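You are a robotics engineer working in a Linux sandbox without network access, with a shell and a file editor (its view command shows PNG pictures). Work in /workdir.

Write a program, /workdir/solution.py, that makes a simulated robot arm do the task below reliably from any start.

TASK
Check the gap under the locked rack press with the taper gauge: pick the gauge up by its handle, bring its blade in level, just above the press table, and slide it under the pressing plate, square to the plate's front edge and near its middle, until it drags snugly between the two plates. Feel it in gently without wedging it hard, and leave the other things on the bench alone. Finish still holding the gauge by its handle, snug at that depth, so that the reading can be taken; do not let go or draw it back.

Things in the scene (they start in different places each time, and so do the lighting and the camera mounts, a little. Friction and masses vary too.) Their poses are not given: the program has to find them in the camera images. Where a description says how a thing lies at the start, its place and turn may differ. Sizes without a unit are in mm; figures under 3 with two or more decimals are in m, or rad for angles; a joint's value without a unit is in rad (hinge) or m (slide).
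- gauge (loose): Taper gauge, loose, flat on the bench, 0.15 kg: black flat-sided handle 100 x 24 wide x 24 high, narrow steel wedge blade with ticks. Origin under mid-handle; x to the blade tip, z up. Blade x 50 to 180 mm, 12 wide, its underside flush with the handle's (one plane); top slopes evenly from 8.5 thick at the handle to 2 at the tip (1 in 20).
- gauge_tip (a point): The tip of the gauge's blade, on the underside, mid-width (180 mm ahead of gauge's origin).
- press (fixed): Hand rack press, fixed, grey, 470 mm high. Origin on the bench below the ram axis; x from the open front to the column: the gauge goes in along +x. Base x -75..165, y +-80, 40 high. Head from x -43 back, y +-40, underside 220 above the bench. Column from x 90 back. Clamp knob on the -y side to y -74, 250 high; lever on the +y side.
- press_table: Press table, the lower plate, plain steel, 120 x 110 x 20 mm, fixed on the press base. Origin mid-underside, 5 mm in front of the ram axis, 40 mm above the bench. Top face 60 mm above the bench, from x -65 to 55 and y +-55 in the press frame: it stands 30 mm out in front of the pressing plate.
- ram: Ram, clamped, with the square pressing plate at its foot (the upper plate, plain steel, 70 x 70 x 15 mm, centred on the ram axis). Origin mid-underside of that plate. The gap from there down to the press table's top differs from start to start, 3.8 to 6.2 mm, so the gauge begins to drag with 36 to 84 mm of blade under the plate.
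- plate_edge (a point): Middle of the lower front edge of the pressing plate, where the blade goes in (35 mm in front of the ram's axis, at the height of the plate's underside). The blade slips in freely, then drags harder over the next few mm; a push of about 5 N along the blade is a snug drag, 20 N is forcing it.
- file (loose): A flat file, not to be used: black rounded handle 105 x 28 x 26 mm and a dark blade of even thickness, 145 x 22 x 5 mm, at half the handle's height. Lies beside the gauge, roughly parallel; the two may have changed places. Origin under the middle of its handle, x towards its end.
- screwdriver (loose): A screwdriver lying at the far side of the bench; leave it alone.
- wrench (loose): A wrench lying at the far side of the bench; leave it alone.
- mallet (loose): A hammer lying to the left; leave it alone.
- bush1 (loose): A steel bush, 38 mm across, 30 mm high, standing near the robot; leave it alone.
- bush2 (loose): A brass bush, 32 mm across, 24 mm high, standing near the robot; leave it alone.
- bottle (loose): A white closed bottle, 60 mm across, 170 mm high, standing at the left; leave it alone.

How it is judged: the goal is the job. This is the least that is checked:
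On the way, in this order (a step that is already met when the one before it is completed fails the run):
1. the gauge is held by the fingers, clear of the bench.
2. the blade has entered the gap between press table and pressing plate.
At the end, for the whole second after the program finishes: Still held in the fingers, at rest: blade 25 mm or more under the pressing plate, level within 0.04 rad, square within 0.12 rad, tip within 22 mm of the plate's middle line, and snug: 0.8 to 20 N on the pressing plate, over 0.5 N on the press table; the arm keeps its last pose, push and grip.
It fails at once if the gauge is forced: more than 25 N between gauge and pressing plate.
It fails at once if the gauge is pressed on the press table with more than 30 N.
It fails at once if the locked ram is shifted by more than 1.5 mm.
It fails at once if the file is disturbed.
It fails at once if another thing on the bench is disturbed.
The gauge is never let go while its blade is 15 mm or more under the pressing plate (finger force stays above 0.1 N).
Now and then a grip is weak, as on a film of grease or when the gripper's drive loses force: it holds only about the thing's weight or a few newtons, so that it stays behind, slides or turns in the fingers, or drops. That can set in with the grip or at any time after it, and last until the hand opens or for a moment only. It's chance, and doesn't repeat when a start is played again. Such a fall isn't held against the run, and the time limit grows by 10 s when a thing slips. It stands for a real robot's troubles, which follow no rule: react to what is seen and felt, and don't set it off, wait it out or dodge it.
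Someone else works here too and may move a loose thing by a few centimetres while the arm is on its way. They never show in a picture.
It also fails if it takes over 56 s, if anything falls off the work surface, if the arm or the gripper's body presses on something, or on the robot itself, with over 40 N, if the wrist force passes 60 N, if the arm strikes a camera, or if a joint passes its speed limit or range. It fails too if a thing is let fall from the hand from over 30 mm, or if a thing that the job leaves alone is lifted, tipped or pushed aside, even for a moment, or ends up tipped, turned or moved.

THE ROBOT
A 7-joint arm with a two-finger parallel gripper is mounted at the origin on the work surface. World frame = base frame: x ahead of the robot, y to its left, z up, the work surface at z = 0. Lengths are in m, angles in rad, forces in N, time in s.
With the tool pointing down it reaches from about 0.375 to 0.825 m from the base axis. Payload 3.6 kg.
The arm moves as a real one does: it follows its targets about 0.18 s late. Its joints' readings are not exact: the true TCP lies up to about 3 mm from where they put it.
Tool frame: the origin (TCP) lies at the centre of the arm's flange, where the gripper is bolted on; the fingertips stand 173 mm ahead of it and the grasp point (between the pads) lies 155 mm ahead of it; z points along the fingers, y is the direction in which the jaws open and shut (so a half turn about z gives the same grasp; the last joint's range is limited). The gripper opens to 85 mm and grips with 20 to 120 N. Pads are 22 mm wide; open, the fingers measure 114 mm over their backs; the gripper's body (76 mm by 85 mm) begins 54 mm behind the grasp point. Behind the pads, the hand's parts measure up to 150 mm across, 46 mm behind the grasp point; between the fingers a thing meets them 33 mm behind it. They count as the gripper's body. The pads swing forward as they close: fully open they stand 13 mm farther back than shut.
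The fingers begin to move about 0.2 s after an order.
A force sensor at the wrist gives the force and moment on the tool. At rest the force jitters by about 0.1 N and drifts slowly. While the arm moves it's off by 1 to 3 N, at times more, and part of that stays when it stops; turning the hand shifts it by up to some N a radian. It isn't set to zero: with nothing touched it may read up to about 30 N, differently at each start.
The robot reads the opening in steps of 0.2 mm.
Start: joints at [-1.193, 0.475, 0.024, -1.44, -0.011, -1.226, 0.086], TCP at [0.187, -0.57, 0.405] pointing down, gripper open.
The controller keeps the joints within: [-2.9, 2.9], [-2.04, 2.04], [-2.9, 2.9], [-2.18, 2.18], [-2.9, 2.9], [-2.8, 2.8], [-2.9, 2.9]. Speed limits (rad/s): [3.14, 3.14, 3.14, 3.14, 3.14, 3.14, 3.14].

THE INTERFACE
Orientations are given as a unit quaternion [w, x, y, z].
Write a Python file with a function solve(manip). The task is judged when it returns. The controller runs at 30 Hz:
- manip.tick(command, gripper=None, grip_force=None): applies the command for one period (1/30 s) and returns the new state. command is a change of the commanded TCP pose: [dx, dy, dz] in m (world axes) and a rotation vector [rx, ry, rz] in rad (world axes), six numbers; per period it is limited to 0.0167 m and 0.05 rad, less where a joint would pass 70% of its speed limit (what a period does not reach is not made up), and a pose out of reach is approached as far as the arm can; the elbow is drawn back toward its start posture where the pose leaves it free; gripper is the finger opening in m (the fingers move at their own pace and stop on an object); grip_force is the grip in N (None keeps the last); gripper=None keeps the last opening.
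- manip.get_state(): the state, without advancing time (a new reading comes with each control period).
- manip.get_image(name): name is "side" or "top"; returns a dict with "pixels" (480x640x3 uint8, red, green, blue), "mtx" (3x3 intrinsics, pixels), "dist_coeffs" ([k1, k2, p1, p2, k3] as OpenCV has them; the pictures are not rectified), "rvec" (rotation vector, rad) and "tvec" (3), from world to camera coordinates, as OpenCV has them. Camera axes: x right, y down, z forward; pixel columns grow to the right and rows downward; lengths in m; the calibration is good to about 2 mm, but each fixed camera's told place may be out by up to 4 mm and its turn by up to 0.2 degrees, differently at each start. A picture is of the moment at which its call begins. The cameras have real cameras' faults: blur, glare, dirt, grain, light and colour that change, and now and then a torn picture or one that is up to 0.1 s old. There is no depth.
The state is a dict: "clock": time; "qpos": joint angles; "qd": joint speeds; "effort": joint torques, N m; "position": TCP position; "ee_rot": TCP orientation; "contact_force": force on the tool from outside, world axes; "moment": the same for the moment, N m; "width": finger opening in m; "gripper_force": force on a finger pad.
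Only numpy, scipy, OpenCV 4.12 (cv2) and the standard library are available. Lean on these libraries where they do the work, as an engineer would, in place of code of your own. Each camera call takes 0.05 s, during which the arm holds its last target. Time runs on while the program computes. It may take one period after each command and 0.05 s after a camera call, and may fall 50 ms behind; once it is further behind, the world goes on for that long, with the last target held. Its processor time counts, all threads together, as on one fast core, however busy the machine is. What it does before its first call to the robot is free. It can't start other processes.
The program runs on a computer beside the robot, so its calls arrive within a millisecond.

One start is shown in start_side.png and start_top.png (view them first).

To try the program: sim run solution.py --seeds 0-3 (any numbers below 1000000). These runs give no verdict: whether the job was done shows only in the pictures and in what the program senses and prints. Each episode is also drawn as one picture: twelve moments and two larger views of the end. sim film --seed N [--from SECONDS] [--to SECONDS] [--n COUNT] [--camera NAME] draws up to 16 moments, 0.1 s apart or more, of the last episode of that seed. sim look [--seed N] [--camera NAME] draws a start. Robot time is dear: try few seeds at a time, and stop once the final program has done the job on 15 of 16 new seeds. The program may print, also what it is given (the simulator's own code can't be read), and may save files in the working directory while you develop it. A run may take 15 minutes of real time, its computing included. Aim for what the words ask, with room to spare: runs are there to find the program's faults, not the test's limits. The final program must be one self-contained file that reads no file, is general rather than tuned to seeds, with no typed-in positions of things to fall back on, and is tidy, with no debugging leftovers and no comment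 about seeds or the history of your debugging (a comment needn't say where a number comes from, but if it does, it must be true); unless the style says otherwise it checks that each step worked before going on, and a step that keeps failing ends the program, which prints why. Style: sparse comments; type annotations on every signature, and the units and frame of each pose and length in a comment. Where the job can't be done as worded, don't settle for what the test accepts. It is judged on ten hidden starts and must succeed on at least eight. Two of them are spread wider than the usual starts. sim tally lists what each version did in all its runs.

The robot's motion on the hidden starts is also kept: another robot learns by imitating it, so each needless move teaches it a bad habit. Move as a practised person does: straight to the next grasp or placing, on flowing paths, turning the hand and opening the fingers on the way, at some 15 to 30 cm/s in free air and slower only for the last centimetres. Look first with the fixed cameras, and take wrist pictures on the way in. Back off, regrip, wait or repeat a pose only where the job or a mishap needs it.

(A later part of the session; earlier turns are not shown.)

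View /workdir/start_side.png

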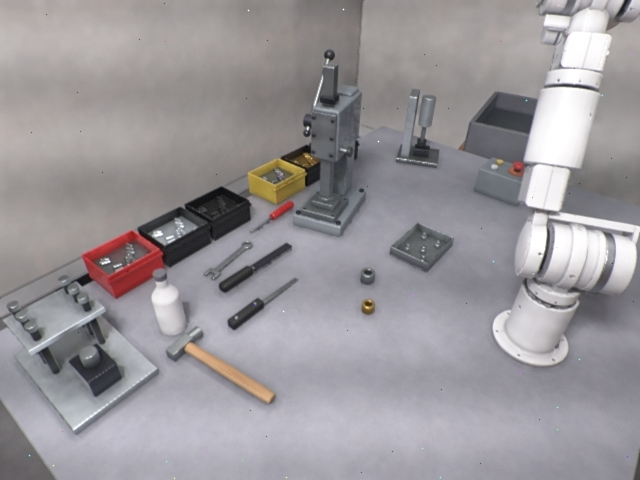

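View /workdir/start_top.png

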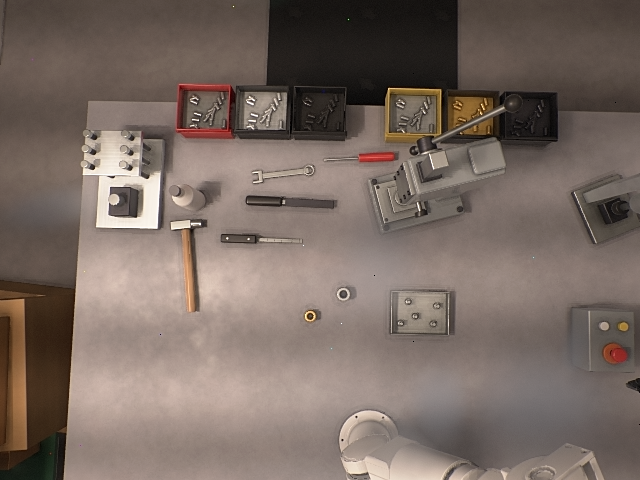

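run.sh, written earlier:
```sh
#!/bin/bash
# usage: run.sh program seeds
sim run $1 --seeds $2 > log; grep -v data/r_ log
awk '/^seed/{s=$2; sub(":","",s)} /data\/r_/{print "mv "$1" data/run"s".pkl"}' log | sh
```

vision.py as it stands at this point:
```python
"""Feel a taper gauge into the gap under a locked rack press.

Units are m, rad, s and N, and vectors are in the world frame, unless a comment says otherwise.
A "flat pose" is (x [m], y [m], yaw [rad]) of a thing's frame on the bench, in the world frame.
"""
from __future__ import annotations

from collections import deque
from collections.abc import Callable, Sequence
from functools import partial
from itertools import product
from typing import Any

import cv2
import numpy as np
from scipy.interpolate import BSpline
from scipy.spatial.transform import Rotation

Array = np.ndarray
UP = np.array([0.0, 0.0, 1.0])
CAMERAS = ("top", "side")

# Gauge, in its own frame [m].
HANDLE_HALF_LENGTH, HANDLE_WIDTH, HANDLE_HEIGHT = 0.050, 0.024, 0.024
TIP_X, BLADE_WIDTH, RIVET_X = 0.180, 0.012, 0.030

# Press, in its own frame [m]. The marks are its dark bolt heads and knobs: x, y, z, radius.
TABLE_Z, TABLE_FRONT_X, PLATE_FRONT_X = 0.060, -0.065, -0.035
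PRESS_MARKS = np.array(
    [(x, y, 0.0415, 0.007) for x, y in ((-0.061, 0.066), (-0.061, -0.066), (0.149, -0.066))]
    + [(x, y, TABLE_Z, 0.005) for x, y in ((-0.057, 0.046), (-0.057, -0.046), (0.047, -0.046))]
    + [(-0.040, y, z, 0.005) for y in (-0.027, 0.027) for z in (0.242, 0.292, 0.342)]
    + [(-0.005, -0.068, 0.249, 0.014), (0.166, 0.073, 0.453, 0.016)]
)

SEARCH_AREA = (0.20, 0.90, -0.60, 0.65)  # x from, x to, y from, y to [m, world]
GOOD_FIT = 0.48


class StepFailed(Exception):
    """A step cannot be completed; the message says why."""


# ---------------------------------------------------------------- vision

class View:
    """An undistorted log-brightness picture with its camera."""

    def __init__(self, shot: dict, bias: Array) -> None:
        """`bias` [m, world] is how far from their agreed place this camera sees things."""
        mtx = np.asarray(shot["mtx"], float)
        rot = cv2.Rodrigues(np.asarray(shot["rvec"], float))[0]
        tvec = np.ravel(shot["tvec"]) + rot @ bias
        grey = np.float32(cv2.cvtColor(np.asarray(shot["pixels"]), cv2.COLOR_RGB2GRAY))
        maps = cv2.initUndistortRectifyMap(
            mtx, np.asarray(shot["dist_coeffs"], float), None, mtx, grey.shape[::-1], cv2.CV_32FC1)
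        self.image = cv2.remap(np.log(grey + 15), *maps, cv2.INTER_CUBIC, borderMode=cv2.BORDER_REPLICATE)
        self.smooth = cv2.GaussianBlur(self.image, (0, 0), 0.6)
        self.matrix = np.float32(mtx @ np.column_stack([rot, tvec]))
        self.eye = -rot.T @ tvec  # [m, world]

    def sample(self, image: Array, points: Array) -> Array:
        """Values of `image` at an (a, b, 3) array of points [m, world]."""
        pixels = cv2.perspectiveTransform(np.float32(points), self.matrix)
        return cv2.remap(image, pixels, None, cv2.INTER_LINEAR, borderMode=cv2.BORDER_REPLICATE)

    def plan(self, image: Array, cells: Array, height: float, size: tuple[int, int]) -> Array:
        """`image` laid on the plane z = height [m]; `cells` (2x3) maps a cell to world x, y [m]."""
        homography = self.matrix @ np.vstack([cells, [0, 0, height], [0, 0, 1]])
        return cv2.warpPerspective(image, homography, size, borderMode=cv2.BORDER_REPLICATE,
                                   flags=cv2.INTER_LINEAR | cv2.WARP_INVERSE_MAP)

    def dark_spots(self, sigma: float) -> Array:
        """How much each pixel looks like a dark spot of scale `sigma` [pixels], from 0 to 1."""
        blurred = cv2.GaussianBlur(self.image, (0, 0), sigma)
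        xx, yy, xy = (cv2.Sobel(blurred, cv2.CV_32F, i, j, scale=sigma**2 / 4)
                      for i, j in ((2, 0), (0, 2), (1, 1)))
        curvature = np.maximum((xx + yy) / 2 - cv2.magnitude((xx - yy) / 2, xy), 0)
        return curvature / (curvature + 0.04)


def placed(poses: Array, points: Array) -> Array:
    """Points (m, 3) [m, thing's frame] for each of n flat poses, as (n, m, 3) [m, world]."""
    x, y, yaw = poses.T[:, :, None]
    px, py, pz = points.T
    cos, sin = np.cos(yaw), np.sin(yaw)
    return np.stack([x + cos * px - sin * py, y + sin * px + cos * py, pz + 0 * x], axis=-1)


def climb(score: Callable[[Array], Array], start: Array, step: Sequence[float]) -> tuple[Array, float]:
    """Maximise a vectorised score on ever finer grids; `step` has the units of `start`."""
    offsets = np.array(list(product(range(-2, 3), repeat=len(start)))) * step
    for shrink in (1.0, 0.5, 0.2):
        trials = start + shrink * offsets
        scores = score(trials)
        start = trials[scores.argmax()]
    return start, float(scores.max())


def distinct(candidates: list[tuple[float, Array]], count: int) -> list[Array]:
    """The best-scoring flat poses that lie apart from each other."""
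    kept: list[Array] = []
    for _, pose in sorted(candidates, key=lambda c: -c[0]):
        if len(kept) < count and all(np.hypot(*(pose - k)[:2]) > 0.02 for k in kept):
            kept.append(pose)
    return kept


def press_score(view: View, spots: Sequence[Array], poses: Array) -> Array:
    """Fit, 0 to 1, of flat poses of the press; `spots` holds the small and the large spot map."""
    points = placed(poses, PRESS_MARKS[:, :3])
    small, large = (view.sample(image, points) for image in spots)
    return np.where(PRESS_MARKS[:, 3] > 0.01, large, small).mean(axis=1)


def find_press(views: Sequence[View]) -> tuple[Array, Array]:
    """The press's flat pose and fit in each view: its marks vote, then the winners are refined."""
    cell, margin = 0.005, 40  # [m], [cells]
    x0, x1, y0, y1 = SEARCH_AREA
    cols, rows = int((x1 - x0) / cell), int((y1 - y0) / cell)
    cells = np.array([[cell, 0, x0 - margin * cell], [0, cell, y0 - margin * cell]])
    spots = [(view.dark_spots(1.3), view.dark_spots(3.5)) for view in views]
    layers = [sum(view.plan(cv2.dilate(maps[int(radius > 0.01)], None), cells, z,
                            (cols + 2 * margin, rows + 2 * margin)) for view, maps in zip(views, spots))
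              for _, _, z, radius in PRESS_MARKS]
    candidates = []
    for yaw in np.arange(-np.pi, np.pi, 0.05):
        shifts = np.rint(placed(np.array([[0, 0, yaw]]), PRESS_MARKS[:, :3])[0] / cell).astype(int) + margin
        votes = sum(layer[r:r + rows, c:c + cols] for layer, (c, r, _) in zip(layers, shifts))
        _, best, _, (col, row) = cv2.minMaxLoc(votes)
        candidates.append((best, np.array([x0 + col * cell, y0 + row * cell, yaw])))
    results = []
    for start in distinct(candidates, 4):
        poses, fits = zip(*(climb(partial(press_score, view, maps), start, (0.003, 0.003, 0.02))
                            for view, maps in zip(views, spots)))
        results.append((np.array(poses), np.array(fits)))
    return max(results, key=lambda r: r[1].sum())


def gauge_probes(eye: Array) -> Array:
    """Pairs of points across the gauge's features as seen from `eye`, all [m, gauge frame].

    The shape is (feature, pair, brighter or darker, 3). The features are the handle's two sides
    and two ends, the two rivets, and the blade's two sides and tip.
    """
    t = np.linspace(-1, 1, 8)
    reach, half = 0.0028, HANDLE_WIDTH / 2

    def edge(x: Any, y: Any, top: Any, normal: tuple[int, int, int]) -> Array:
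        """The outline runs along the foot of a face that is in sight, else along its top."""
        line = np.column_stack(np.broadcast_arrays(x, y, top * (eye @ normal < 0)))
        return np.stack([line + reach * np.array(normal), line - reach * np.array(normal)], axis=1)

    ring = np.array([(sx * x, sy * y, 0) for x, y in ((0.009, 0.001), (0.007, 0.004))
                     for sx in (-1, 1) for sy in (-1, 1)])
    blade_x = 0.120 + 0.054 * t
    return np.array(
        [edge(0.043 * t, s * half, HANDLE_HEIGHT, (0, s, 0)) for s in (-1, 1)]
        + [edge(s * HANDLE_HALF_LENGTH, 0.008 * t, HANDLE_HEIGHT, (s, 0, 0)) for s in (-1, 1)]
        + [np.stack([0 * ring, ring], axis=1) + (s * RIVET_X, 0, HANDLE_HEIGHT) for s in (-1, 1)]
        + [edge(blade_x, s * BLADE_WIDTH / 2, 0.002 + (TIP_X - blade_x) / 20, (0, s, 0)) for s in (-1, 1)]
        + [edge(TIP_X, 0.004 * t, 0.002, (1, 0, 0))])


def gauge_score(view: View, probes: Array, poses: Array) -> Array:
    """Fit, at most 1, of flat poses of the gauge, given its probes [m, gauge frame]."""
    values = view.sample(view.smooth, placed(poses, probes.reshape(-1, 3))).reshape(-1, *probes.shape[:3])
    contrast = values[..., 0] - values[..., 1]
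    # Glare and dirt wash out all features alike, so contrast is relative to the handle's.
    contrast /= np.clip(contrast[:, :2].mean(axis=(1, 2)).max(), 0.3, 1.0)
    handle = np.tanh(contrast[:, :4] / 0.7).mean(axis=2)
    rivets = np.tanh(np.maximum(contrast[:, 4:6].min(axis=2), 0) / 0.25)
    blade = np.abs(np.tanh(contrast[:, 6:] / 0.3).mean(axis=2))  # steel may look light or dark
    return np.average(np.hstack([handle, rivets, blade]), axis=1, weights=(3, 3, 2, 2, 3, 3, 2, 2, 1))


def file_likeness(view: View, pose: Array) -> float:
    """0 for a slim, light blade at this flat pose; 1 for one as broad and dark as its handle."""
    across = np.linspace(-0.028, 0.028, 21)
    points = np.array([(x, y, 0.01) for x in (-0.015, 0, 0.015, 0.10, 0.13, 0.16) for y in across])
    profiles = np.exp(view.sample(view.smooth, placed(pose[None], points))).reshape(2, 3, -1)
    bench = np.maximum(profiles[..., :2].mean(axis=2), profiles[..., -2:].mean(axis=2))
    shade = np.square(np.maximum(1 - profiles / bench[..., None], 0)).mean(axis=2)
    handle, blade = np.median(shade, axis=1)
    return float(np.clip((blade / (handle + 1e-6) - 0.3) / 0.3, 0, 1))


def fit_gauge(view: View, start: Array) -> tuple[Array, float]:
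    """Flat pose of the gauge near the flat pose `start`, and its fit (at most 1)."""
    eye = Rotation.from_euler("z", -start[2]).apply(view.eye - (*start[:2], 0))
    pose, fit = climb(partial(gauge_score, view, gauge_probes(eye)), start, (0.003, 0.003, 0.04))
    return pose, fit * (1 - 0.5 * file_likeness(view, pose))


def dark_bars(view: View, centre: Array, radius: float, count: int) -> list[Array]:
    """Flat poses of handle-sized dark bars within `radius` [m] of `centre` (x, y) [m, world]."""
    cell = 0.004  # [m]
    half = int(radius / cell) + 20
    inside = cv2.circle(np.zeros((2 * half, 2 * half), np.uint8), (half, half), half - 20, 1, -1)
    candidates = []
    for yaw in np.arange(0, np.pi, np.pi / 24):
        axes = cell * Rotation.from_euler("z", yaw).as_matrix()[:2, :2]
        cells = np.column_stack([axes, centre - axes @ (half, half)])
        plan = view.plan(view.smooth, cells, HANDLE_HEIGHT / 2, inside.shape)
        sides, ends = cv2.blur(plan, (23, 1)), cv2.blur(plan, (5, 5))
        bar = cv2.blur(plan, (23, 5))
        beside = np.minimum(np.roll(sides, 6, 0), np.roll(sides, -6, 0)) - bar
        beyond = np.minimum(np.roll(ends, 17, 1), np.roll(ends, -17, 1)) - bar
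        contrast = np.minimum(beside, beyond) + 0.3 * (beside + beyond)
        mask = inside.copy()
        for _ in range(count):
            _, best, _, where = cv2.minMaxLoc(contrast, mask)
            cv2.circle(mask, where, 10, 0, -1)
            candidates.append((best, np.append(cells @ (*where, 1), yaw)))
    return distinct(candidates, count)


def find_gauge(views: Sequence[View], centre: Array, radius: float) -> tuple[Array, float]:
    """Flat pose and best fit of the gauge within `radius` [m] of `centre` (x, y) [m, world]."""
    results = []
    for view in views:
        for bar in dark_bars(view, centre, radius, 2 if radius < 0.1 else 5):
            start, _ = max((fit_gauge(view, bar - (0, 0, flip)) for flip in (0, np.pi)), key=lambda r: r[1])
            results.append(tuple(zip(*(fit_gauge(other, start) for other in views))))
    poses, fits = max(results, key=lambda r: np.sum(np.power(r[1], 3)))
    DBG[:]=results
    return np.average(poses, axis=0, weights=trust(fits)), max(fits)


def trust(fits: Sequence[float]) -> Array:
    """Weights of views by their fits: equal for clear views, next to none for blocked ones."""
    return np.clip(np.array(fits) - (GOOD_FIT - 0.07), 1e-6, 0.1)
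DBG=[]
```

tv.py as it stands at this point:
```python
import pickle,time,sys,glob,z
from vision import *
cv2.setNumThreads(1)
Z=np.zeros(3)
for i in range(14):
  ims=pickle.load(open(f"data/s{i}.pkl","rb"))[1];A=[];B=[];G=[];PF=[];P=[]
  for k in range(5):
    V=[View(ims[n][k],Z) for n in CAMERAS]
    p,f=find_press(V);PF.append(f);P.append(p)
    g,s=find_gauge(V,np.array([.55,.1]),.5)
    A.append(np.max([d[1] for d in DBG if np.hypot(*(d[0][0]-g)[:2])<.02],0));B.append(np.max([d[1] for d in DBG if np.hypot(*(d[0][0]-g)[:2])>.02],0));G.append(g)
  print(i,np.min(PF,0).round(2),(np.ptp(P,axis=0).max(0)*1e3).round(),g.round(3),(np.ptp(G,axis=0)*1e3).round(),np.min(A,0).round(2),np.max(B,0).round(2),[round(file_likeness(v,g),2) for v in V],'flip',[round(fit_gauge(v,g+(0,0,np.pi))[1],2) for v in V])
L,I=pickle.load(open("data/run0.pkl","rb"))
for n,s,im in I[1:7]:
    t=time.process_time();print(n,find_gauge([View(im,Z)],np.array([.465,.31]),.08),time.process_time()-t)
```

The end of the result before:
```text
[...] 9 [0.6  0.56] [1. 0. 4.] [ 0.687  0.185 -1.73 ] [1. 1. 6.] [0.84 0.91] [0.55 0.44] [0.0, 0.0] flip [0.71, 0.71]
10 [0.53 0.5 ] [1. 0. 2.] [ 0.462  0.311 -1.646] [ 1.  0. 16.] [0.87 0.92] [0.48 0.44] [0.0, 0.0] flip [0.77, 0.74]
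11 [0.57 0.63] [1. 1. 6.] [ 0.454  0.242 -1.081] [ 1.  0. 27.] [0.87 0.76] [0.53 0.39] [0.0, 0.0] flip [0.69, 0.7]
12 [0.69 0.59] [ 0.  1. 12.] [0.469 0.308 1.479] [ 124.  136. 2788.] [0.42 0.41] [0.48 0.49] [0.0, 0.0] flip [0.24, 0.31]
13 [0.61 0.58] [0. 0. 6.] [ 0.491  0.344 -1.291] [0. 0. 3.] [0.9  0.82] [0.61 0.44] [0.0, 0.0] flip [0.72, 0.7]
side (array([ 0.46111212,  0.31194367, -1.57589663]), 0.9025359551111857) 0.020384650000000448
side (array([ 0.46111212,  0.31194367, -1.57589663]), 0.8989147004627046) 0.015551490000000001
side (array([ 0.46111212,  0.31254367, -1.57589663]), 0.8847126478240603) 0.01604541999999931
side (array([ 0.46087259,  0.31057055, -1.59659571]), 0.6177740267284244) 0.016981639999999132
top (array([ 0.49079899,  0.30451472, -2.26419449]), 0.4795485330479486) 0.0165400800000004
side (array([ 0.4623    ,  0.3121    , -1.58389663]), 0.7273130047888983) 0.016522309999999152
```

```bash
cd /workdir; python3 - <<'E'
import pickle
from vision import *
ims=pickle.load(open(f"data/s12.pkl","rb"))[1]
for k in range(5):
    V=[View(ims[n][k],np.zeros(3)) for n in CAMERAS]
    print(find_gauge(V,np.array([.55,.1]),.5),[(fit_gauge(v,np.array([.591,.173,-1.31])),file_likeness(v,np.array([.591,.173,-1.31]))) for v in V])
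cv2.imwrite('a.png',np.vstack([np.hstack([cv2.resize(i['pixels'][170:330,200:400],None,fx=2,fy=2) for i in ims[n]]) for n in CAMERAS])[...,::-1])
for v in V: print(np.round(dark_bars(v,np.array([.55,.1]),.5,10),3))
E
```

View /workdir/a.png

```text
(array([ 0.59095585,  0.1740121 , -1.30899694]), 0.9294845433462233) [((array([ 0.5904,  0.173 , -1.31  ]), 0.9293511254446847), 0.0), ((array([ 0.591 ,  0.1745, -1.302 ]), 0.887635676633744), 0.0)]
(array([ 0.59055688,  0.17414053, -1.30899694]), 0.9314593019939604) [((array([ 0.5904,  0.173 , -1.31  ]), 0.9307346287227812), 0.0), ((array([ 0.591 ,  0.1745, -1.302 ]), 0.8855490741275606), 0.0)]
(array([ 0.59085688,  0.17369053, -1.30699694]), 0.9263460409073603) [((array([ 0.5904,  0.173 , -1.31  ]), 0.9281565632138934), 0.0), ((array([ 0.591 ,  0.1745, -1.302 ]), 0.8824311778658912), 0.0)]
(array([0.46732877, 0.30954268, 1.47936815]), 0.4186333871136109) [((array([ 0.5904,  0.173 , -1.31  ]), 0.9305946174122038), 0.0), ((array([ 0.591 ,  0.1745, -1.302 ]), 0.8811291058858236), 0.0)]
(array([0.46899949, 0.30780051, 1.47879224]), 0.4158725117643674) [((array([ 0.5904,  0.173 , -1.31  ]), 0.9286825202760243), 0.0), ((array([ 0.591 ,  0.1751, -1.31  ]), 0.8819936031386966), 0.0)]
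[[ 0.798 -0.268  1.833]
 [ 0.798 -0.302  1.309]
 [ 0.851  0.313  1.309]
 [ 0.848 -0.241  1.309]
 [ 0.938  0.415  0.262]
 [ 0.85   0.371  1.833]
 [ 0.47   0.307  1.702]
 [ 0.35  -0.036  0.   ]
 [ 0.592  0.173  1.833]
 [ 0.846 -0.197  1.963]]
[[ 0.466  0.324  1.571]
 [ 0.987  0.062  2.88 ]
 [ 1.012  0.233  2.88 ]
 [ 1.025  0.154  1.963]
 [ 0.462  0.304  1.833]
 [ 0.35  -0.039  0.131]
 [ 1.006  0.071  0.654]
 [ 1.02   0.174  2.356]
 [ 0.414 -0.174  1.309]
 [ 0.463  0.346  1.833]]
```

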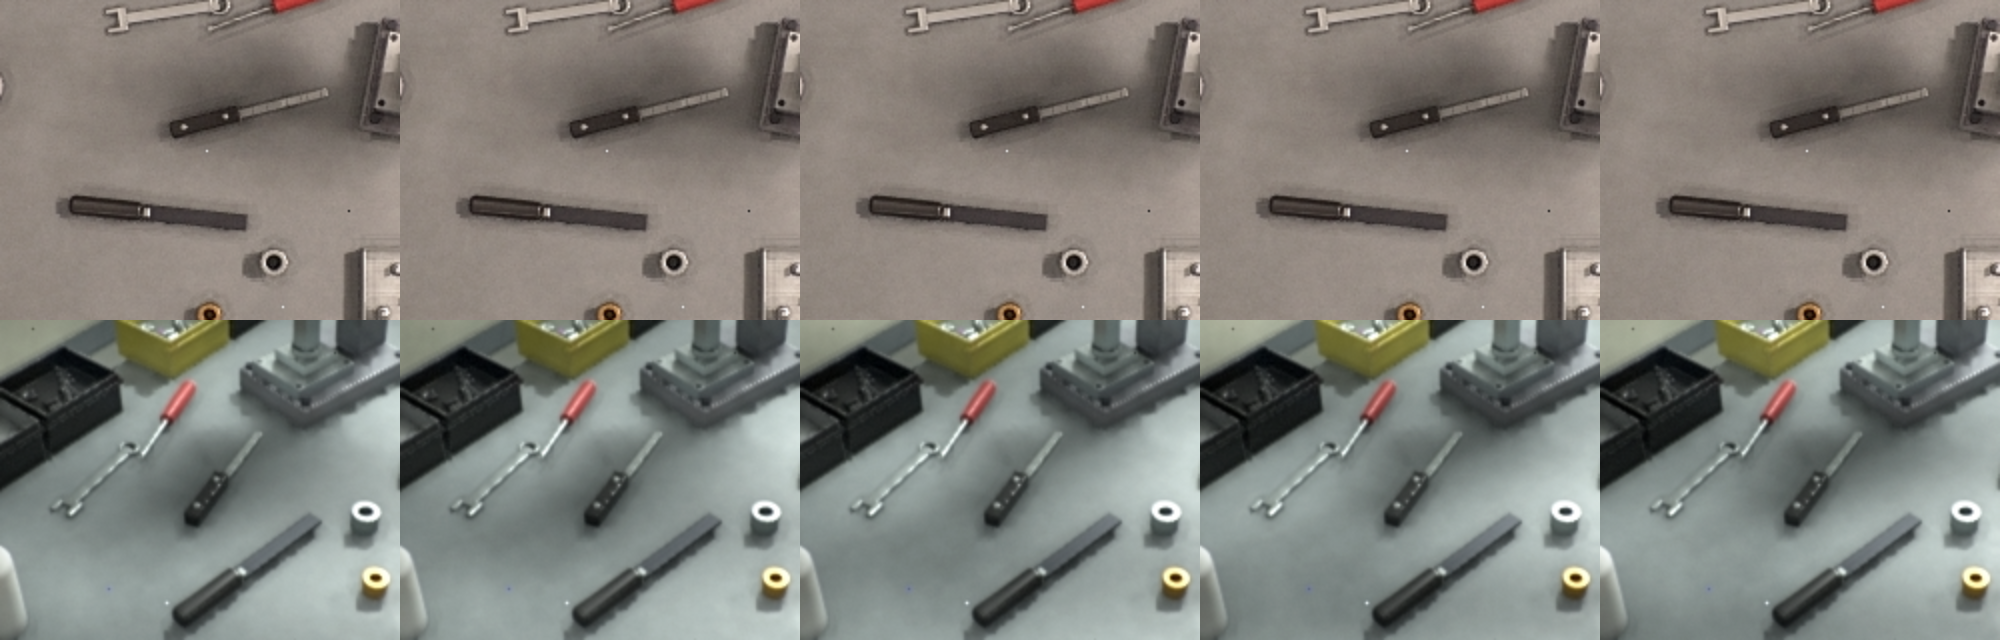

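```bash
cd /workdir; python3 - <<'E'
s=open('vision.py').read()
a=s.index("        sides, ends = cv2.blur");b=s.index("        mask = inside.copy()")
s=s[:a]+'''        core, ends = cv2.blur(plan, (3, 5)), cv2.blur(plan, (3, 7))
        beside = np.minimum(np.roll(plan, 6, 0), np.roll(plan, -6, 0)) - core
        beyond = np.minimum(np.roll(ends, 17, 1), np.roll(ends, -17, 1)) - cv2.blur(core, (21, 1))
        contrast = cv2.blur(np.tanh(beside / 0.3), (23, 1)) + 0.6 * np.tanh(beyond / 0.3)
'''+s[b:]
s=s.replace("2 if radius < 0.1 else 5","3 if radius < 0.1 else 6").replace("GOOD_FIT = 0.48","GAUGE_FIT, PRESS_FIT = 0.68, 0.42  # least fits that count as having seen the thing")
s=s.replace('''weights=trust(fits)), max(fits)''','''weights=trust(fits, GAUGE_FIT)), max(fits)''').replace("def trust(fits: Sequence[float])","def trust(fits: Sequence[float], least: float)").replace("np.clip(np.array(fits) - (GOOD_FIT - 0.07), 1e-6, 0.1)","np.clip(np.array(fits) - least + 0.03, 1e-6, 0.08)")
open('vision.py','w').write(s)
E
python3 tv.py; python3 - <<'E'
import pickle
from vision import *
for i in range(14):
    ims=pickle.load(open(f"data/s{i}.pkl","rb"))[1]
    V=[View(ims[n][0],np.zeros(3)) for n in CAMERAS];g,_=find_gauge(V,np.array([.55,.1]),.5);o=[]
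    for v in V:
        B=np.array(dark_bars(v,np.array([.55,.1]),.5,15));d=np.hypot(*(B-g)[:,:2].T);o.append((int(d.argmin()),int(d.min()*1e3)))
    print(i,o)
E
```

```text
0 [0.63 0.65] [0. 0. 0.] [ 0.466  0.312 -1.579] [0. 0. 0.] [0.87 0.9 ] [0.45 0.45] [0.0, 0.0] flip [0.73, 0.72]
1 [0.45 0.58] [ 1.  1. 14.] [ 0.666  0.216 -1.503] [0. 0. 8.] [0.93 0.82] [0.46 0.43] [0.0, 0.06] flip [0.72, 0.63]
2 [0.66 0.54] [1. 0. 6.] [ 0.592  0.184 -2.08 ] [0. 0. 2.] [0.83 0.84] [0.59 0.43] [0.0, 0.0] flip [0.71, 0.68]
3 [0.62 0.59] [0. 1. 8.] [ 0.509  0.317 -1.216] [1. 0. 6.] [0.89 0.91] [0.53 0.5 ] [0.0, 0.0] flip [0.73, 0.7]
4 [0.68 0.71] [ 1.  1. 16.] [ 0.56   0.227 -1.581] [0. 0. 4.] [0.92 0.91] [0.55 0.55] [0.0, 0.0] flip [0.73, 0.72]
5 [0.65 0.58] [ 1.  1. 14.] [ 0.574  0.206 -2.058] [0. 0. 4.] [0.86 0.94] [0.39 0.43] [0.0, 0.0] flip [0.73, 0.76]
6 [0.68 0.62] [ 1.  1. 20.] [ 0.501  0.19  -1.377] [1. 0. 4.] [0.93 0.92] [0.58 0.46] [0.0, 0.0] flip [0.73, 0.7]
7 [0.71 0.63] [ 0.  1. 10.] [ 0.612  0.35  -1.22 ] [1. 1. 0.] [0.94 0.88] [0.52 0.49] [0.0, 0.0] flip [0.78, 0.78]
8 [0.72 0.71] [0. 0. 4.] [ 0.544  0.391 -1.875] [0. 0. 0.] [0.88 0.86] [0.57 0.46] [0.0, 0.0] flip [0.69, 0.72]
9 [0.6  0.56] [1. 0. 4.] [ 0.687  0.185 -1.73 ] [1. 1. 6.] [0.84 0.91] [0.48 0.45] [0.0, 0.0] flip [0.71, 0.71]
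10 [0.53 0.5 ] [1. 0. 2.] [ 0.462  0.311 -1.646] [0. 0. 4.] [0.87 0.92] [0.47 0.42] [0.0, 0.0] flip [0.77, 0.74]
11 [0.57 0.63] [1. 1. 6.] [ 0.454  0.242 -1.081] [ 1.  0. 28.] [0.87 0.76] [0.53 0.47] [0.0, 0.0] flip [0.69, 0.7]
12 [0.69 0.59] [ 0.  1. 12.] [ 0.591  0.174 -1.309] [0. 0. 0.] [0.93 0.88] [0.51 0.43] [0.0, 0.0] flip [0.72, 0.71]
13 [0.61 0.58] [0. 0. 6.] [ 0.491  0.343 -1.287] [0. 0. 4.] [0.9  0.82] [0.46 0.47] [0.0, 0.0] flip [0.73, 0.7]
side (array([ 0.4615    ,  0.3125    , -1.57879633]), 0.9029568802742731) 0.02714626000000031
side (array([ 0.4615    ,  0.3121    , -1.57879633]), 0.8992958466211954) 0.0224536999999998
side (array([ 0.4615    ,  0.3125    , -1.57879633]), 0.8853884254183088) 0.02235864999999926
side (array([ 0.46144315,  0.31019796, -1.64059571]), 0.6753014127413431) 0.022062850000001077
top (array([ 0.49097056,  0.30468629, -2.26419449]), 0.4782797275554566) 0.021499020000000257
side (array([0.462     , 0.3118    , 1.59659571]), 0.5659443725432668) 0.022499639999999488
0 [(0, 19), (0, 8)]
1 [(1, 5), (6, 3)]
2 [(0, 10), (0, 6)]
3 [(0, 7), (1, 7)]
4 [(1, 7), (1, 4)]
5 [(0, 9), (1, 3)]
6 [(1, 8), (2, 7)]
7 [(1, 11), (0, 7)]
8 [(1, 1), (0, 6)]
9 [(0, 13), (0, 9)]
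10 [(1, 11), (0, 8)]
11 [(0, 1), (1, 7)]
12 [(4, 5), (2, 7)]
13 [(0, 14), (0, 6)]
```

```bash
cd /workdir; python3 - <<'E'
s=open('vision.py').read()
s=s.replace("np.roll(ends, 17, 1), np.roll(ends, -17, 1)","np.roll(ends, 15, 1), np.roll(ends, -15, 1)").replace("cv2.blur(plan, (3, 7))","cv2.blur(plan, (5, 5))").replace("(23, 1)) + 0.6 * np.tanh(beyond / 0.3)","(25, 1)) + 0.6 * np.tanh(beyond / 0.4)").replace("else 6)","else 8)")
open('vision.py','w').write(s)
E
python3 - <<'E'
import pickle
from vision import *
for i in range(14):
    ims=pickle.load(open(f"data/s{i}.pkl","rb"))[1]
    V=[View(ims[n][0],np.zeros(3)) for n in CAMERAS];g,f=find_gauge(V,np.array([.55,.1]),.5);o=[]
    for v in V:
        B=np.array(dark_bars(v,np.array([.55,.1]),.5,15));d=np.hypot(*(B-g)[:,:2].T);o.append((int(d.argmin()),int(d.min()*1e3)))
    print(i,o,round(f,2))
E
cat > motion.py <<'E'

def clutter_map(view: View, gauge: Array, press: Array) -> Array:
    """Per pixel, 0 on bare bench up to 1 on other things; gauge and press are flat poses."""
    ground = cv2.medianBlur(np.uint8(view.smooth * 40), 41) / 40
    things = np.uint8(np.abs(cv2.GaussianBlur(view.smooth, (0, 0), 1.0) - ground) > 0.15)
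    for pose, x0, x1, half, value in ((gauge, -0.07, 0.195, 0.028, 0), (press, -0.085, 0.175, 0.09, 1)):
        box = np.array([(x0, -half, 0), (x1, -half, 0), (x1, half, 0), (x0, half, 0)])  # [m, its frame]
        cv2.fillPoly(things, np.int32(cv2.perspectiveTransform(placed(pose[None], box), view.matrix)), value)
    return cv2.GaussianBlur(np.float32(cv2.dilate(things, None, iterations=2)), (0, 0), 2.0)


def heading(yaw: float) -> Array:
    """Level unit vector [world] at `yaw` [rad]."""
    return np.array([np.cos(yaw), np.sin(yaw), 0.0])


def wrapped(angle: float) -> float:
    return (angle + np.pi) % (2 * np.pi) - np.pi


class Scene:
    """What the cameras know: the flat poses of `press` and `gauge`, and where the bench is bare."""

    def __init__(self, manip: Any) -> None:
        self.manip = manip
        for _ in range(4):
            shots = [manip.get_image(name) for name in CAMERAS]
            poses, fits = find_press([View(shot, np.zeros(3)) for shot in shots])
            if fits.min() >= PRESS_FIT:
                break
        if fits.max() < PRESS_FIT:
            raise StepFailed("the press is not to be seen")
        self.press = np.average(poses, axis=0, weights=trust(fits, PRESS_FIT))
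        # Once the cameras agree on the press, either can be used alone.
        self.bias = {name: np.append((pose - self.press)[:2], 0) * (fit >= PRESS_FIT)
                     for name, pose, fit in zip(CAMERAS, poses, fits)}
        views = [View(shot, self.bias[name]) for name, shot in zip(CAMERAS, shots)]
        self.gauge, fit = find_gauge(views, SEARCH_CENTRE, SEARCH_RADIUS)
        if fit < GAUGE_FIT and not self.seek_gauge(SEARCH_CENTRE, SEARCH_RADIUS):
            raise StepFailed("the gauge is not to be seen")
        self.top = views[0]
        self.clutter = clutter_map(self.top, self.gauge, self.press)

    def view(self, name: str) -> View:
        return View(self.manip.get_image(name), self.bias[name])

    def seek_gauge(self, centre: Array, radius: float) -> bool:
        """Look for the gauge within `radius` [m] of `centre` (x, y) [m, world]."""
        for _ in range(3):
            pose, fit = find_gauge([self.view(name) for name in CAMERAS], centre, radius)
            print("seek", pose.round(3), round(fit, 2))  #DBG
            if fit >= GAUGE_FIT:
                self.gauge = pose
                return True
        return False

    def gauge_moved(self) -> bool:
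        """Glance at the gauge; if it lies somewhere else now, note where."""
        for name in ("side", "top", "side"):
            view = self.view(name)
            pose, fit = max(fit_gauge(view, self.gauge), find_gauge([view], self.gauge[:2], 0.09),
                            key=lambda r: r[1])
            print("glance", name, ((pose - self.gauge) * 1e3).round(), round(fit, 2))  #DBG
            if np.hypot(*(pose - self.gauge)[:2]) < 0.006 and abs(np.sin(pose[2] - self.gauge[2])) < 0.1:
                if fit >= 0.7 * GAUGE_FIT:  # the fingers may hide a part of it
                    return False
            elif fit >= GAUGE_FIT:
                pose[2] = self.gauge[2] + np.arctan(np.tan(pose[2] - self.gauge[2]))
                self.gauge = pose
                return True
        raise Mishap("the gauge is no longer where it was seen")

    def in_press_frame(self, points: Array) -> Array:
        """Points [m, world] as [m, press frame]."""
        return (points - (*self.press[:2], 0)) @ Rotation.from_euler("z", self.press[2]).as_matrix()

    def bare_spot(self, tip: Array, yaw: float) -> Array:
        """Flat pose to lay the gauge at, dragging its tip least from `tip` [m, world] and `yaw`."""
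        outline = np.array([(x - TIP_X, y, 0.01) for x in np.arange(-0.05, 0.195, 0.01)
                            for y in np.linspace(-1, 1, 7) * (0.045 if abs(x) < 0.025 else 0.012)])
        start = np.append(tip[:2], yaw)

        def bareness(tips: Array) -> Array:
            covered = self.top.sample(self.clutter, placed(tips, outline)).mean(axis=1)
            return -covered - np.linalg.norm((tips - start) * (1, 1, 0.04), axis=1)

        best, _ = climb(bareness, start, (0.02, 0.02, 0.12))
        return best - TIP_X * heading(best[2])


# ---------------------------------------------------------------- motion

def spline(controls: Array, count: int) -> Array:
    """`count` points of the clamped B-spline on `controls`, which run along the first axis."""
    degree = min(3, len(controls) - 1)
    knots = np.r_[[0] * degree, np.linspace(0, 1, len(controls) - degree + 1), [1] * degree]
    return BSpline(knots, controls, degree)(np.linspace(0, 1, count))


class Arm:
    """The arm with its tool pointing down, steered by TCP position and the gauge's yaw."""

    def __init__(self, manip: Any) -> None:
        self.manip = manip
        self.state = manip.get_state()
        self.target = self.position  # commanded TCP [m, world]
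        self.velocity = np.zeros(3)  # of the target [m/s, world]
        self.rotation = Rotation.from_quat(self.state["ee_rot"], scalar_first=True)  # commanded [world]
        self.yaw = float(self.rotation.as_euler("xyz")[2])  # where a held blade points [rad, world]
        self.half_turns = 0  # of the tool's x axis from that
        self.wrenches: deque[Array] = deque(maxlen=30)

    @property
    def position(self) -> Array:
        """Measured TCP [m, world]."""
        return np.array(self.state["position"], float)

    def wrench(self, count: int) -> Array:
        """Mean of the last `count` readings: rows force [N] and moment [N m], world axes."""
        return np.mean(list(self.wrenches)[-count:], axis=0)

    def step(self, target: Array, opening: float | None = None, grip: float | None = None) -> None:
        """One period towards TCP `target` [m, world], with finger `opening` [m] and `grip` [N]."""
        goal = Rotation.from_euler("xz", [np.pi, self.yaw + np.pi * self.half_turns])
        shift, turn = target - self.target, (goal * self.rotation.inv()).as_rotvec()
        shift /= max(1.0, np.linalg.norm(shift) / 0.015)
        turn /= max(1.0, np.linalg.norm(turn) / 0.045)
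        self.state = self.manip.tick(np.r_[shift, turn], opening, grip)
        self.target, self.velocity = self.target + shift, shift / PERIOD
        self.rotation = Rotation.from_rotvec(turn) * self.rotation
        self.wrenches.append(np.array([self.state["contact_force"], self.state["moment"]]))

    def hold(self, seconds: float, opening: float | None = None) -> None:
        for _ in range(round(seconds / PERIOD)):
            self.step(self.target, opening)

    def halt(self) -> None:
        """Stop short, by taking back part of the way that the lagging arm has still to go."""
        stop = (self.target + self.position) / 2
        while np.linalg.norm(stop - self.target) > 1e-6:
            self.step(stop)
        self.hold(0.2)

    def choose_grasp(self, stations: Sequence[Array]) -> None:
        """Of the grasps half a turn apart, take the nearest that suits the last joint at each flat pose."""
        tool_yaw = self.yaw + np.pi * self.half_turns
        # With the tool down, the last joint follows the arm's bearing less the tool's yaw.
        offset = self.state["qpos"][6] - np.arctan2(self.target[1], self.target[0])
        first = stations[0][2]

        def cost(half_turns: int) -> float:
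            turn = wrapped(first + np.pi * half_turns - tool_yaw)
            joint = max(abs(offset + np.arctan2(y, x) - turn - wrapped(yaw - first)) for x, y, yaw in stations)
            return abs(turn) + 100 * max(joint - LAST_JOINT_RANGE, 0)

        self.half_turns = min((0, 1), key=cost)
        self.yaw = tool_yaw - np.pi * self.half_turns

    def glide(self, controls: Sequence[Array], yaw: float, speed: float = FREE_SPEED,
              last_speed: float = 0.015) -> Iterator[float]:
        """Flow along the spline on TCP `controls` [m, world], turning to `yaw` [rad] on the way.

        Yields the distance still to go [m] after each period.
        """
        pace = float(np.linalg.norm(self.velocity))
        lead_in = [self.target + 0.1 * self.velocity] if pace > 0.03 else []
        points = spline(np.array([self.target, *lead_in, *controls]), 200)
        lengths = np.r_[0, np.cumsum(np.linalg.norm(np.diff(points, axis=0), axis=1))]
        total, left = lengths[-1], lengths[-1]
        first_yaw, turn = self.yaw, wrapped(yaw - self.yaw)
        speed = min(speed, 0.65 * total / max(abs(turn), 1e-6))
        while left > 0:
            pace = min(pace + ACCELERATION * PERIOD, speed, np.sqrt(last_speed**2 + ACCELERATION * left),
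                       last_speed + 3.0 * left)
            left = max(left - pace * PERIOD, 0.0)
            share = np.clip((0.95 - left / total) / 0.8, 0, 1)
            self.yaw = first_yaw + turn * share**2 * (3 - 2 * share)
            self.step(np.array([np.interp(total - left, lengths, axis) for axis in points.T]))
            yield left

    def move(self, controls: Sequence[Array], yaw: float) -> None:
        """Glide to the end of the TCP `controls` [m, world] and to `yaw` [rad]."""
        for _ in self.glide(controls, yaw):
            pass


# ---------------------------------------------------------------- the job

def way_past_press(scene: Scene, start: Array, ending: list[Array]) -> list[Array]:
    """Spline controls from TCP `start` to `ending` on the robot's side of the press [m, world]."""
    bearing = np.arctan2(scene.press[1], scene.press[0])
    if np.arctan2(start[1], start[0]) > bearing - 0.1:
        return ending
    routes = np.array([[start, r1 * heading(bearing - 0.3) + start[2] * UP,
                        r2 * heading(bearing + 0.3) + start[2] * UP, *ending]
                       for r1, r2 in product(np.arange(0.34, 0.62, 0.015), repeat=2)])
    points = spline(routes.swapaxes(0, 1), 60)
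    x, y, _ = np.moveaxis(scene.in_press_frame(points), -1, 0)
    room = np.hypot(x - np.clip(x, *PRESS_HEAD_X), y).min(axis=0)
    nearest = np.linalg.norm(points[..., :2], axis=-1).min(axis=0)
    length = np.linalg.norm(np.diff(points, axis=0), axis=-1).sum(axis=0)
    best = np.argmin(length + 10 * np.maximum(0.18 - room, 0) + 100 * np.maximum(INNER_REACH - nearest, 0))
    routes[best, 1:3, 2] += np.clip(3 * (0.16 - room[best]), 0, 0.1)  # where tight, over the clamp knob
    print("room", room[best].round(3), nearest[best].round(3))  #DBG
    return list(routes[best, 1:])


def reach(arm: Arm, scene: Scene) -> None:
    """Bring the open fingers down around the handle, following the gauge if it is moved."""
    for _ in range(4):
        arm.choose_grasp([scene.gauge, scene.press - TIP_X * heading(scene.press[2])])
        grasp = np.append(scene.gauge[:2], GRASP_HEIGHT)
        headroom = np.clip(arm.target[2] - GRASP_HEIGHT, 0.08, 0.15)
        ending = [grasp + headroom * UP, grasp + 0.06 * UP, grasp]
        glances = [0.11, 0.04]  # distance still to go [m]
        for left in arm.glide(way_past_press(scene, arm.target, ending), scene.gauge[2]):
            if glances:
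                free = arm.wrench(10)
                if left < glances[0]:
                    glances.pop(0)
                    if scene.gauge_moved():
                        break
            elif np.linalg.norm((arm.wrench(1) - free)[0]) > BUMP_FORCE:
                raise Mishap("the fingers touched something on the way down")
        else:
            return
    raise Mishap("the gauge keeps being moved")


def check_held(arm: Arm) -> None:
    if abs(arm.state["width"] - HANDLE_WIDTH) > 0.005:
        raise Mishap("the handle is not between the fingers")


def grip(arm: Arm) -> Array:
    """Close on the handle; returns the empty hand's wrench."""
    for _ in range(11):  # the fingers have not arrived yet
        arm.step(arm.target, 0.0, GRIP_FORCE)
    empty = arm.wrench(6)
    for _ in range(20):
        width = arm.state["width"]
        arm.step(arm.target)
        if arm.state["gripper_force"] > 0.6 * GRIP_FORCE and width - arm.state["width"] < 0.0003:
            check_held(arm)
            return empty
    raise Mishap("the grip did not build up")


def carry(arm: Arm, scene: Scene, empty: Array, level: float) -> None:
    """Bring the tip over the press table's ledge; at TCP height `level` [m] it would touch."""
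    forward = heading(scene.press[2])
    ledge = np.append(scene.press[:2], level) + ((TABLE_FRONT_X + PLATE_FRONT_X) / 2 - TIP_X) * forward
    start = arm.target
    controls = [start + 0.05 * UP, start + 0.085 * UP, ledge - 0.04 * forward + 0.025 * UP,
                ledge + 0.025 * UP, ledge + 0.002 * UP]
    H = []  #DBG
    for left in arm.glide(controls, scene.press[2], last_speed=0.008):
        check_held(arm)
        if arm.position[2] < start[2] + 0.02:
            continue
        H.append((arm.wrench(6) - empty)[1] @ np.cross(UP, heading(arm.yaw)))  #DBG
        if arm.state["gripper_force"] < 0.3 * GRIP_FORCE:
            raise Mishap("the grip went slack")
        if np.linalg.norm((arm.wrench(2) - empty)[0]) > BUMP_FORCE:
            raise Mishap("the gauge ran into something")
    print("hang", np.round(np.array(H[::4]) * 1e3).astype(int).tolist())  #DBG


def touch_table(arm: Arm, level: float) -> float:
    """Lower the tip to the press table; returns the TCP height [m] at which it just touches."""
    across = np.cross(UP, heading(arm.yaw))
    free = arm.wrench(15)
    while arm.target[2] > level - 0.006:
        arm.step(arm.target - 0.005 * PERIOD * UP)
        check_held(arm)
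        on_tip = -(arm.wrench(2) - free)[1] @ across / TIP_X
        if on_tip > 0.6:
            return float(arm.position[2] + on_tip / TIP_STIFFNESS)
    raise Mishap("the tip did not bear on the press table")


def slide_in(arm: Arm, scene: Scene, free: Array, level: float) -> None:
    forward = heading(scene.press[2])
    height = level - 0.0005
    while True:
        depth = scene.in_press_frame(arm.position)[0] + TIP_X - PLATE_FRONT_X
        force = (arm.wrench(3) - free)[0]
        push = -force @ forward
        if push > 4.2 or depth > 0.1:
            break
        speed = np.interp(depth, (-0.015, 0.004, 0.010, 0.02, 0.028), (0.015, 0.02, 0.035, 0.035, 0.02))
        speed *= np.interp(push, (0.8, 2.0), (1, 0.1))
        target = arm.target + speed * PERIOD * forward
        target[2] = height
        arm.step(target)
    arm.hold(0.5)
    print("end", round(depth * 1e3), (arm.wrench(6) - free)[0].round(1), -(arm.wrench(6) - free)[0] @ forward)


def solve(manip: Any) -> None:
    scene = Scene(manip)
    arm = Arm(manip)
    arm.step(arm.target, OPENING)
    reach(arm, scene)
    empty = grip(arm)
    level = arm.position[2] + TABLE_Z
    carry(arm, scene, empty, level)
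    free = arm.wrench(15)
    z = touch_table(arm, level)
    print("touch", (z - level) * 1e3)
    slide_in(arm, scene, free, z)
E
python3 - <<'E'
s=open('vision.py').read()
s=s.replace("Callable, Sequence","Callable, Iterator, Sequence")
s=s.replace('''SEARCH_AREA = (0.20, 0.90, -0.60, 0.65)  # x from, x to, y from, y to [m, world]
''','''SEARCH_CENTRE, SEARCH_RADIUS = np.array([0.4, 0.1]), 0.55  # bench within reach [m, world]
''').replace('''    x0, x1, y0, y1 = SEARCH_AREA
    cols, rows = int((x1 - x0) / cell), int((y1 - y0) / cell)
''','''    x0, y0 = SEARCH_CENTRE - SEARCH_RADIUS
    size = int(2 * SEARCH_RADIUS / cell)
''').replace("(cols + 2 * margin, rows + 2 * margin)","(size + 2 * margin,) * 2").replace("r + rows, c:c + cols","r + size, c:c + size")
s=s.replace('''-0.035
PRESS_M''','''-0.035
PRESS_HEAD_X = (-0.043, 0.165)
PRESS_M''')
s=s.replace('''the thing


class StepFailed(Exception):
    """A step cannot be completed; the message says why."""
''','''the thing

PERIOD = 1 / 30
FREE_SPEED, ACCELERATION = 0.28, 0.6  # [m/s], [m/s^2]
INNER_REACH = 0.37  # least distance of the TCP from the base axis [m]
LAST_JOINT_RANGE = 2.6  # [rad], short of its limit
GRASP_HEIGHT = 0.177  # TCP above the underside of the held gauge [m]
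OPENING, GRIP_FORCE = 0.050, 60.0  # [m], [N]
TIP_STIFFNESS = 1500.0  # of the held blade's tip, upwards [N/m]
BUMP_FORCE = 9.0  # [N]


class StepFailed(Exception):
    """A step cannot be completed; the message says why."""


class Mishap(Exception):
    """Something went wrong that a fresh grasp may put right."""
''')
open('vision.py','w').write(s)
E
cat vision.py motion.py logtail.py > dev.py; ./run.sh dev.py 1-6
```

```text
0 [(0, 16), (0, 8)] 0.9
1 [(0, 4), (8, 2)] 0.93
2 [(0, 6), (0, 6)] 0.84
3 [(1, 7), (0, 5)] 0.91
4 [(1, 3), (1, 7)] 0.93
5 [(0, 9), (0, 8)] 0.95
6 [(0, 5), (1, 3)] 0.94
7 [(1, 9), (0, 5)] 0.94
8 [(1, 1), (0, 6)] 0.88
9 [(0, 9), (0, 7)] 0.91
10 [(0, 9), (0, 6)] 0.92
11 [(0, 1), (1, 4)] 0.88
12 [(0, 1), (4, 7)] 0.93
13 [(1, 7), (0, 6)] 0.91
seed 1: ran (13.47 s, 0.23 s of it while the program computed)
  peaks (forces smoothed over 0.04 s; joint_speed as a share of its limit): {'wrist_N': 7.86, 'joint_speed': 0.46}
  printed:
    room 0.182 0.434
    glance side [ 0. -1.  0.] 0.84
    glance side [ 1. -2.  0.] 0.83
    hang [51, 76, 123, 83, 58, 48, 47, 27, -14, 28, 54, 53]
    touch -0.29000622330960235
    end 52 [-1.7  6.2  3.9] 6.476546227952272
seed 2: ran (14.4 s, 0.22 s of it while the program computed)
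  peaks (forces smoothed over 0.04 s; joint_speed as a share of its limit): {'wrist_N': 6.98, 'joint_speed': 0.36}; upsets: ['gauge was moved 19 mm at 3.6 s']
  printed:
    room 0.183 0.42
    glance side [16. -9. -1.] 0.86
    glance side [0. 0. 0.] 0.83
    glance side [-1. -0.  0.] 0.84
    hang [18, 35, 68, 51, 51, -32, -80, 24, 33, 29, 33]
    touch 0.17989016547534376
    end 66 [1.4 5.9 2. ] 6.039109230078948
seed 3: ran (13.35 s, 0.23 s of it while the program computed)
  peaks (forces smoothed over 0.04 s; joint_speed as a share of its limit): {'wrist_N': 6.88, 'joint_speed': 0.24}; upsets: ['gauge was moved 25 mm at 3.4 s']
  printed:
    room 0.19 0.374
    glance side [-14.  26.  -8.] 0.9
    glance side [ 0. -1. -8.] 0.87
    glance side [   0.   -0. 3231.] 0.63
    hang [48, 111, 154, 78, 37, 31, 29, 25, 21, 17, -16, -10, -9, 10, 17, 21]
    touch 0.06526645213825177
    end 36 [-0.5  7.1  2.3] 7.091042400525561
seed 4: ran (14.27 s, 0.23 s of it while the program computed)
  peaks (forces smoothed over 0.04 s; joint_speed as a share of its limit): {'wrist_N': 6.39, 'joint_speed': 0.3}
  printed:
    room 0.191 0.403
    glance side [-2. -2. 14.] 0.92
    glance side [-1. -3.  2.] 0.9
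    hang [69, 99, 147, 76, 37, 32, 15, 10, 41, -1, 18, 27, 39]
    touch 0.16622325841414431
    end 67 [1.2 6.1 1.6] 6.24473037814046
seed 5: ran (13.37 s, 0.21 s of it while the program computed)
  peaks (forces smoothed over 0.04 s; joint_speed as a share of its limit): {'wrist_N': 8.66, 'joint_speed': 0.36}
  printed:
    room 0.232 0.407
    glance side [-1.  1.  7.] 0.95
    glance side [-1.  1.  0.] 0.93
    hang [5, 17, 29, 29, 31, 34, 38, -91, -12, 8, -280, -333]
    touch 0.9553725640638056
    end 40 [0.9 5.8 2.8] 5.883048612408027
seed 6: ran (19.04 s, 0.21 s of it while the program computed)
  peaks (forces smoothed over 0.04 s; joint_speed as a share of its limit): {'wrist_N': 5.87, 'joint_speed': 0.26}
  printed:
    room 0.219 0.382
    glance side [0. 2. 2.] 0.91
    glance side [-1.00e+00  4.00e+00  3.14e+03] 0.66
    hang [59, 102, 148, 83, 51, 43, 46, -21, 5, 11, 26, 38, 42]
    touch -0.06537472492407215
    end 79 [0.6 5.2 4.1] 5.182915102640321
seed 1 drawn, picture: /workdir/pics/film_21_1.png
seed 2 drawn, picture: /workdir/pics/film_21_2.png
seed 3 drawn, picture: /workdir/pics/film_21_3.png
seed 4 drawn, picture: /workdir/pics/film_21_4.png
seed 5 drawn, picture: /workdir/pics/film_21_5.png
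seed 6 drawn, picture: /workdir/pics/film_21_6.png
6 run
```

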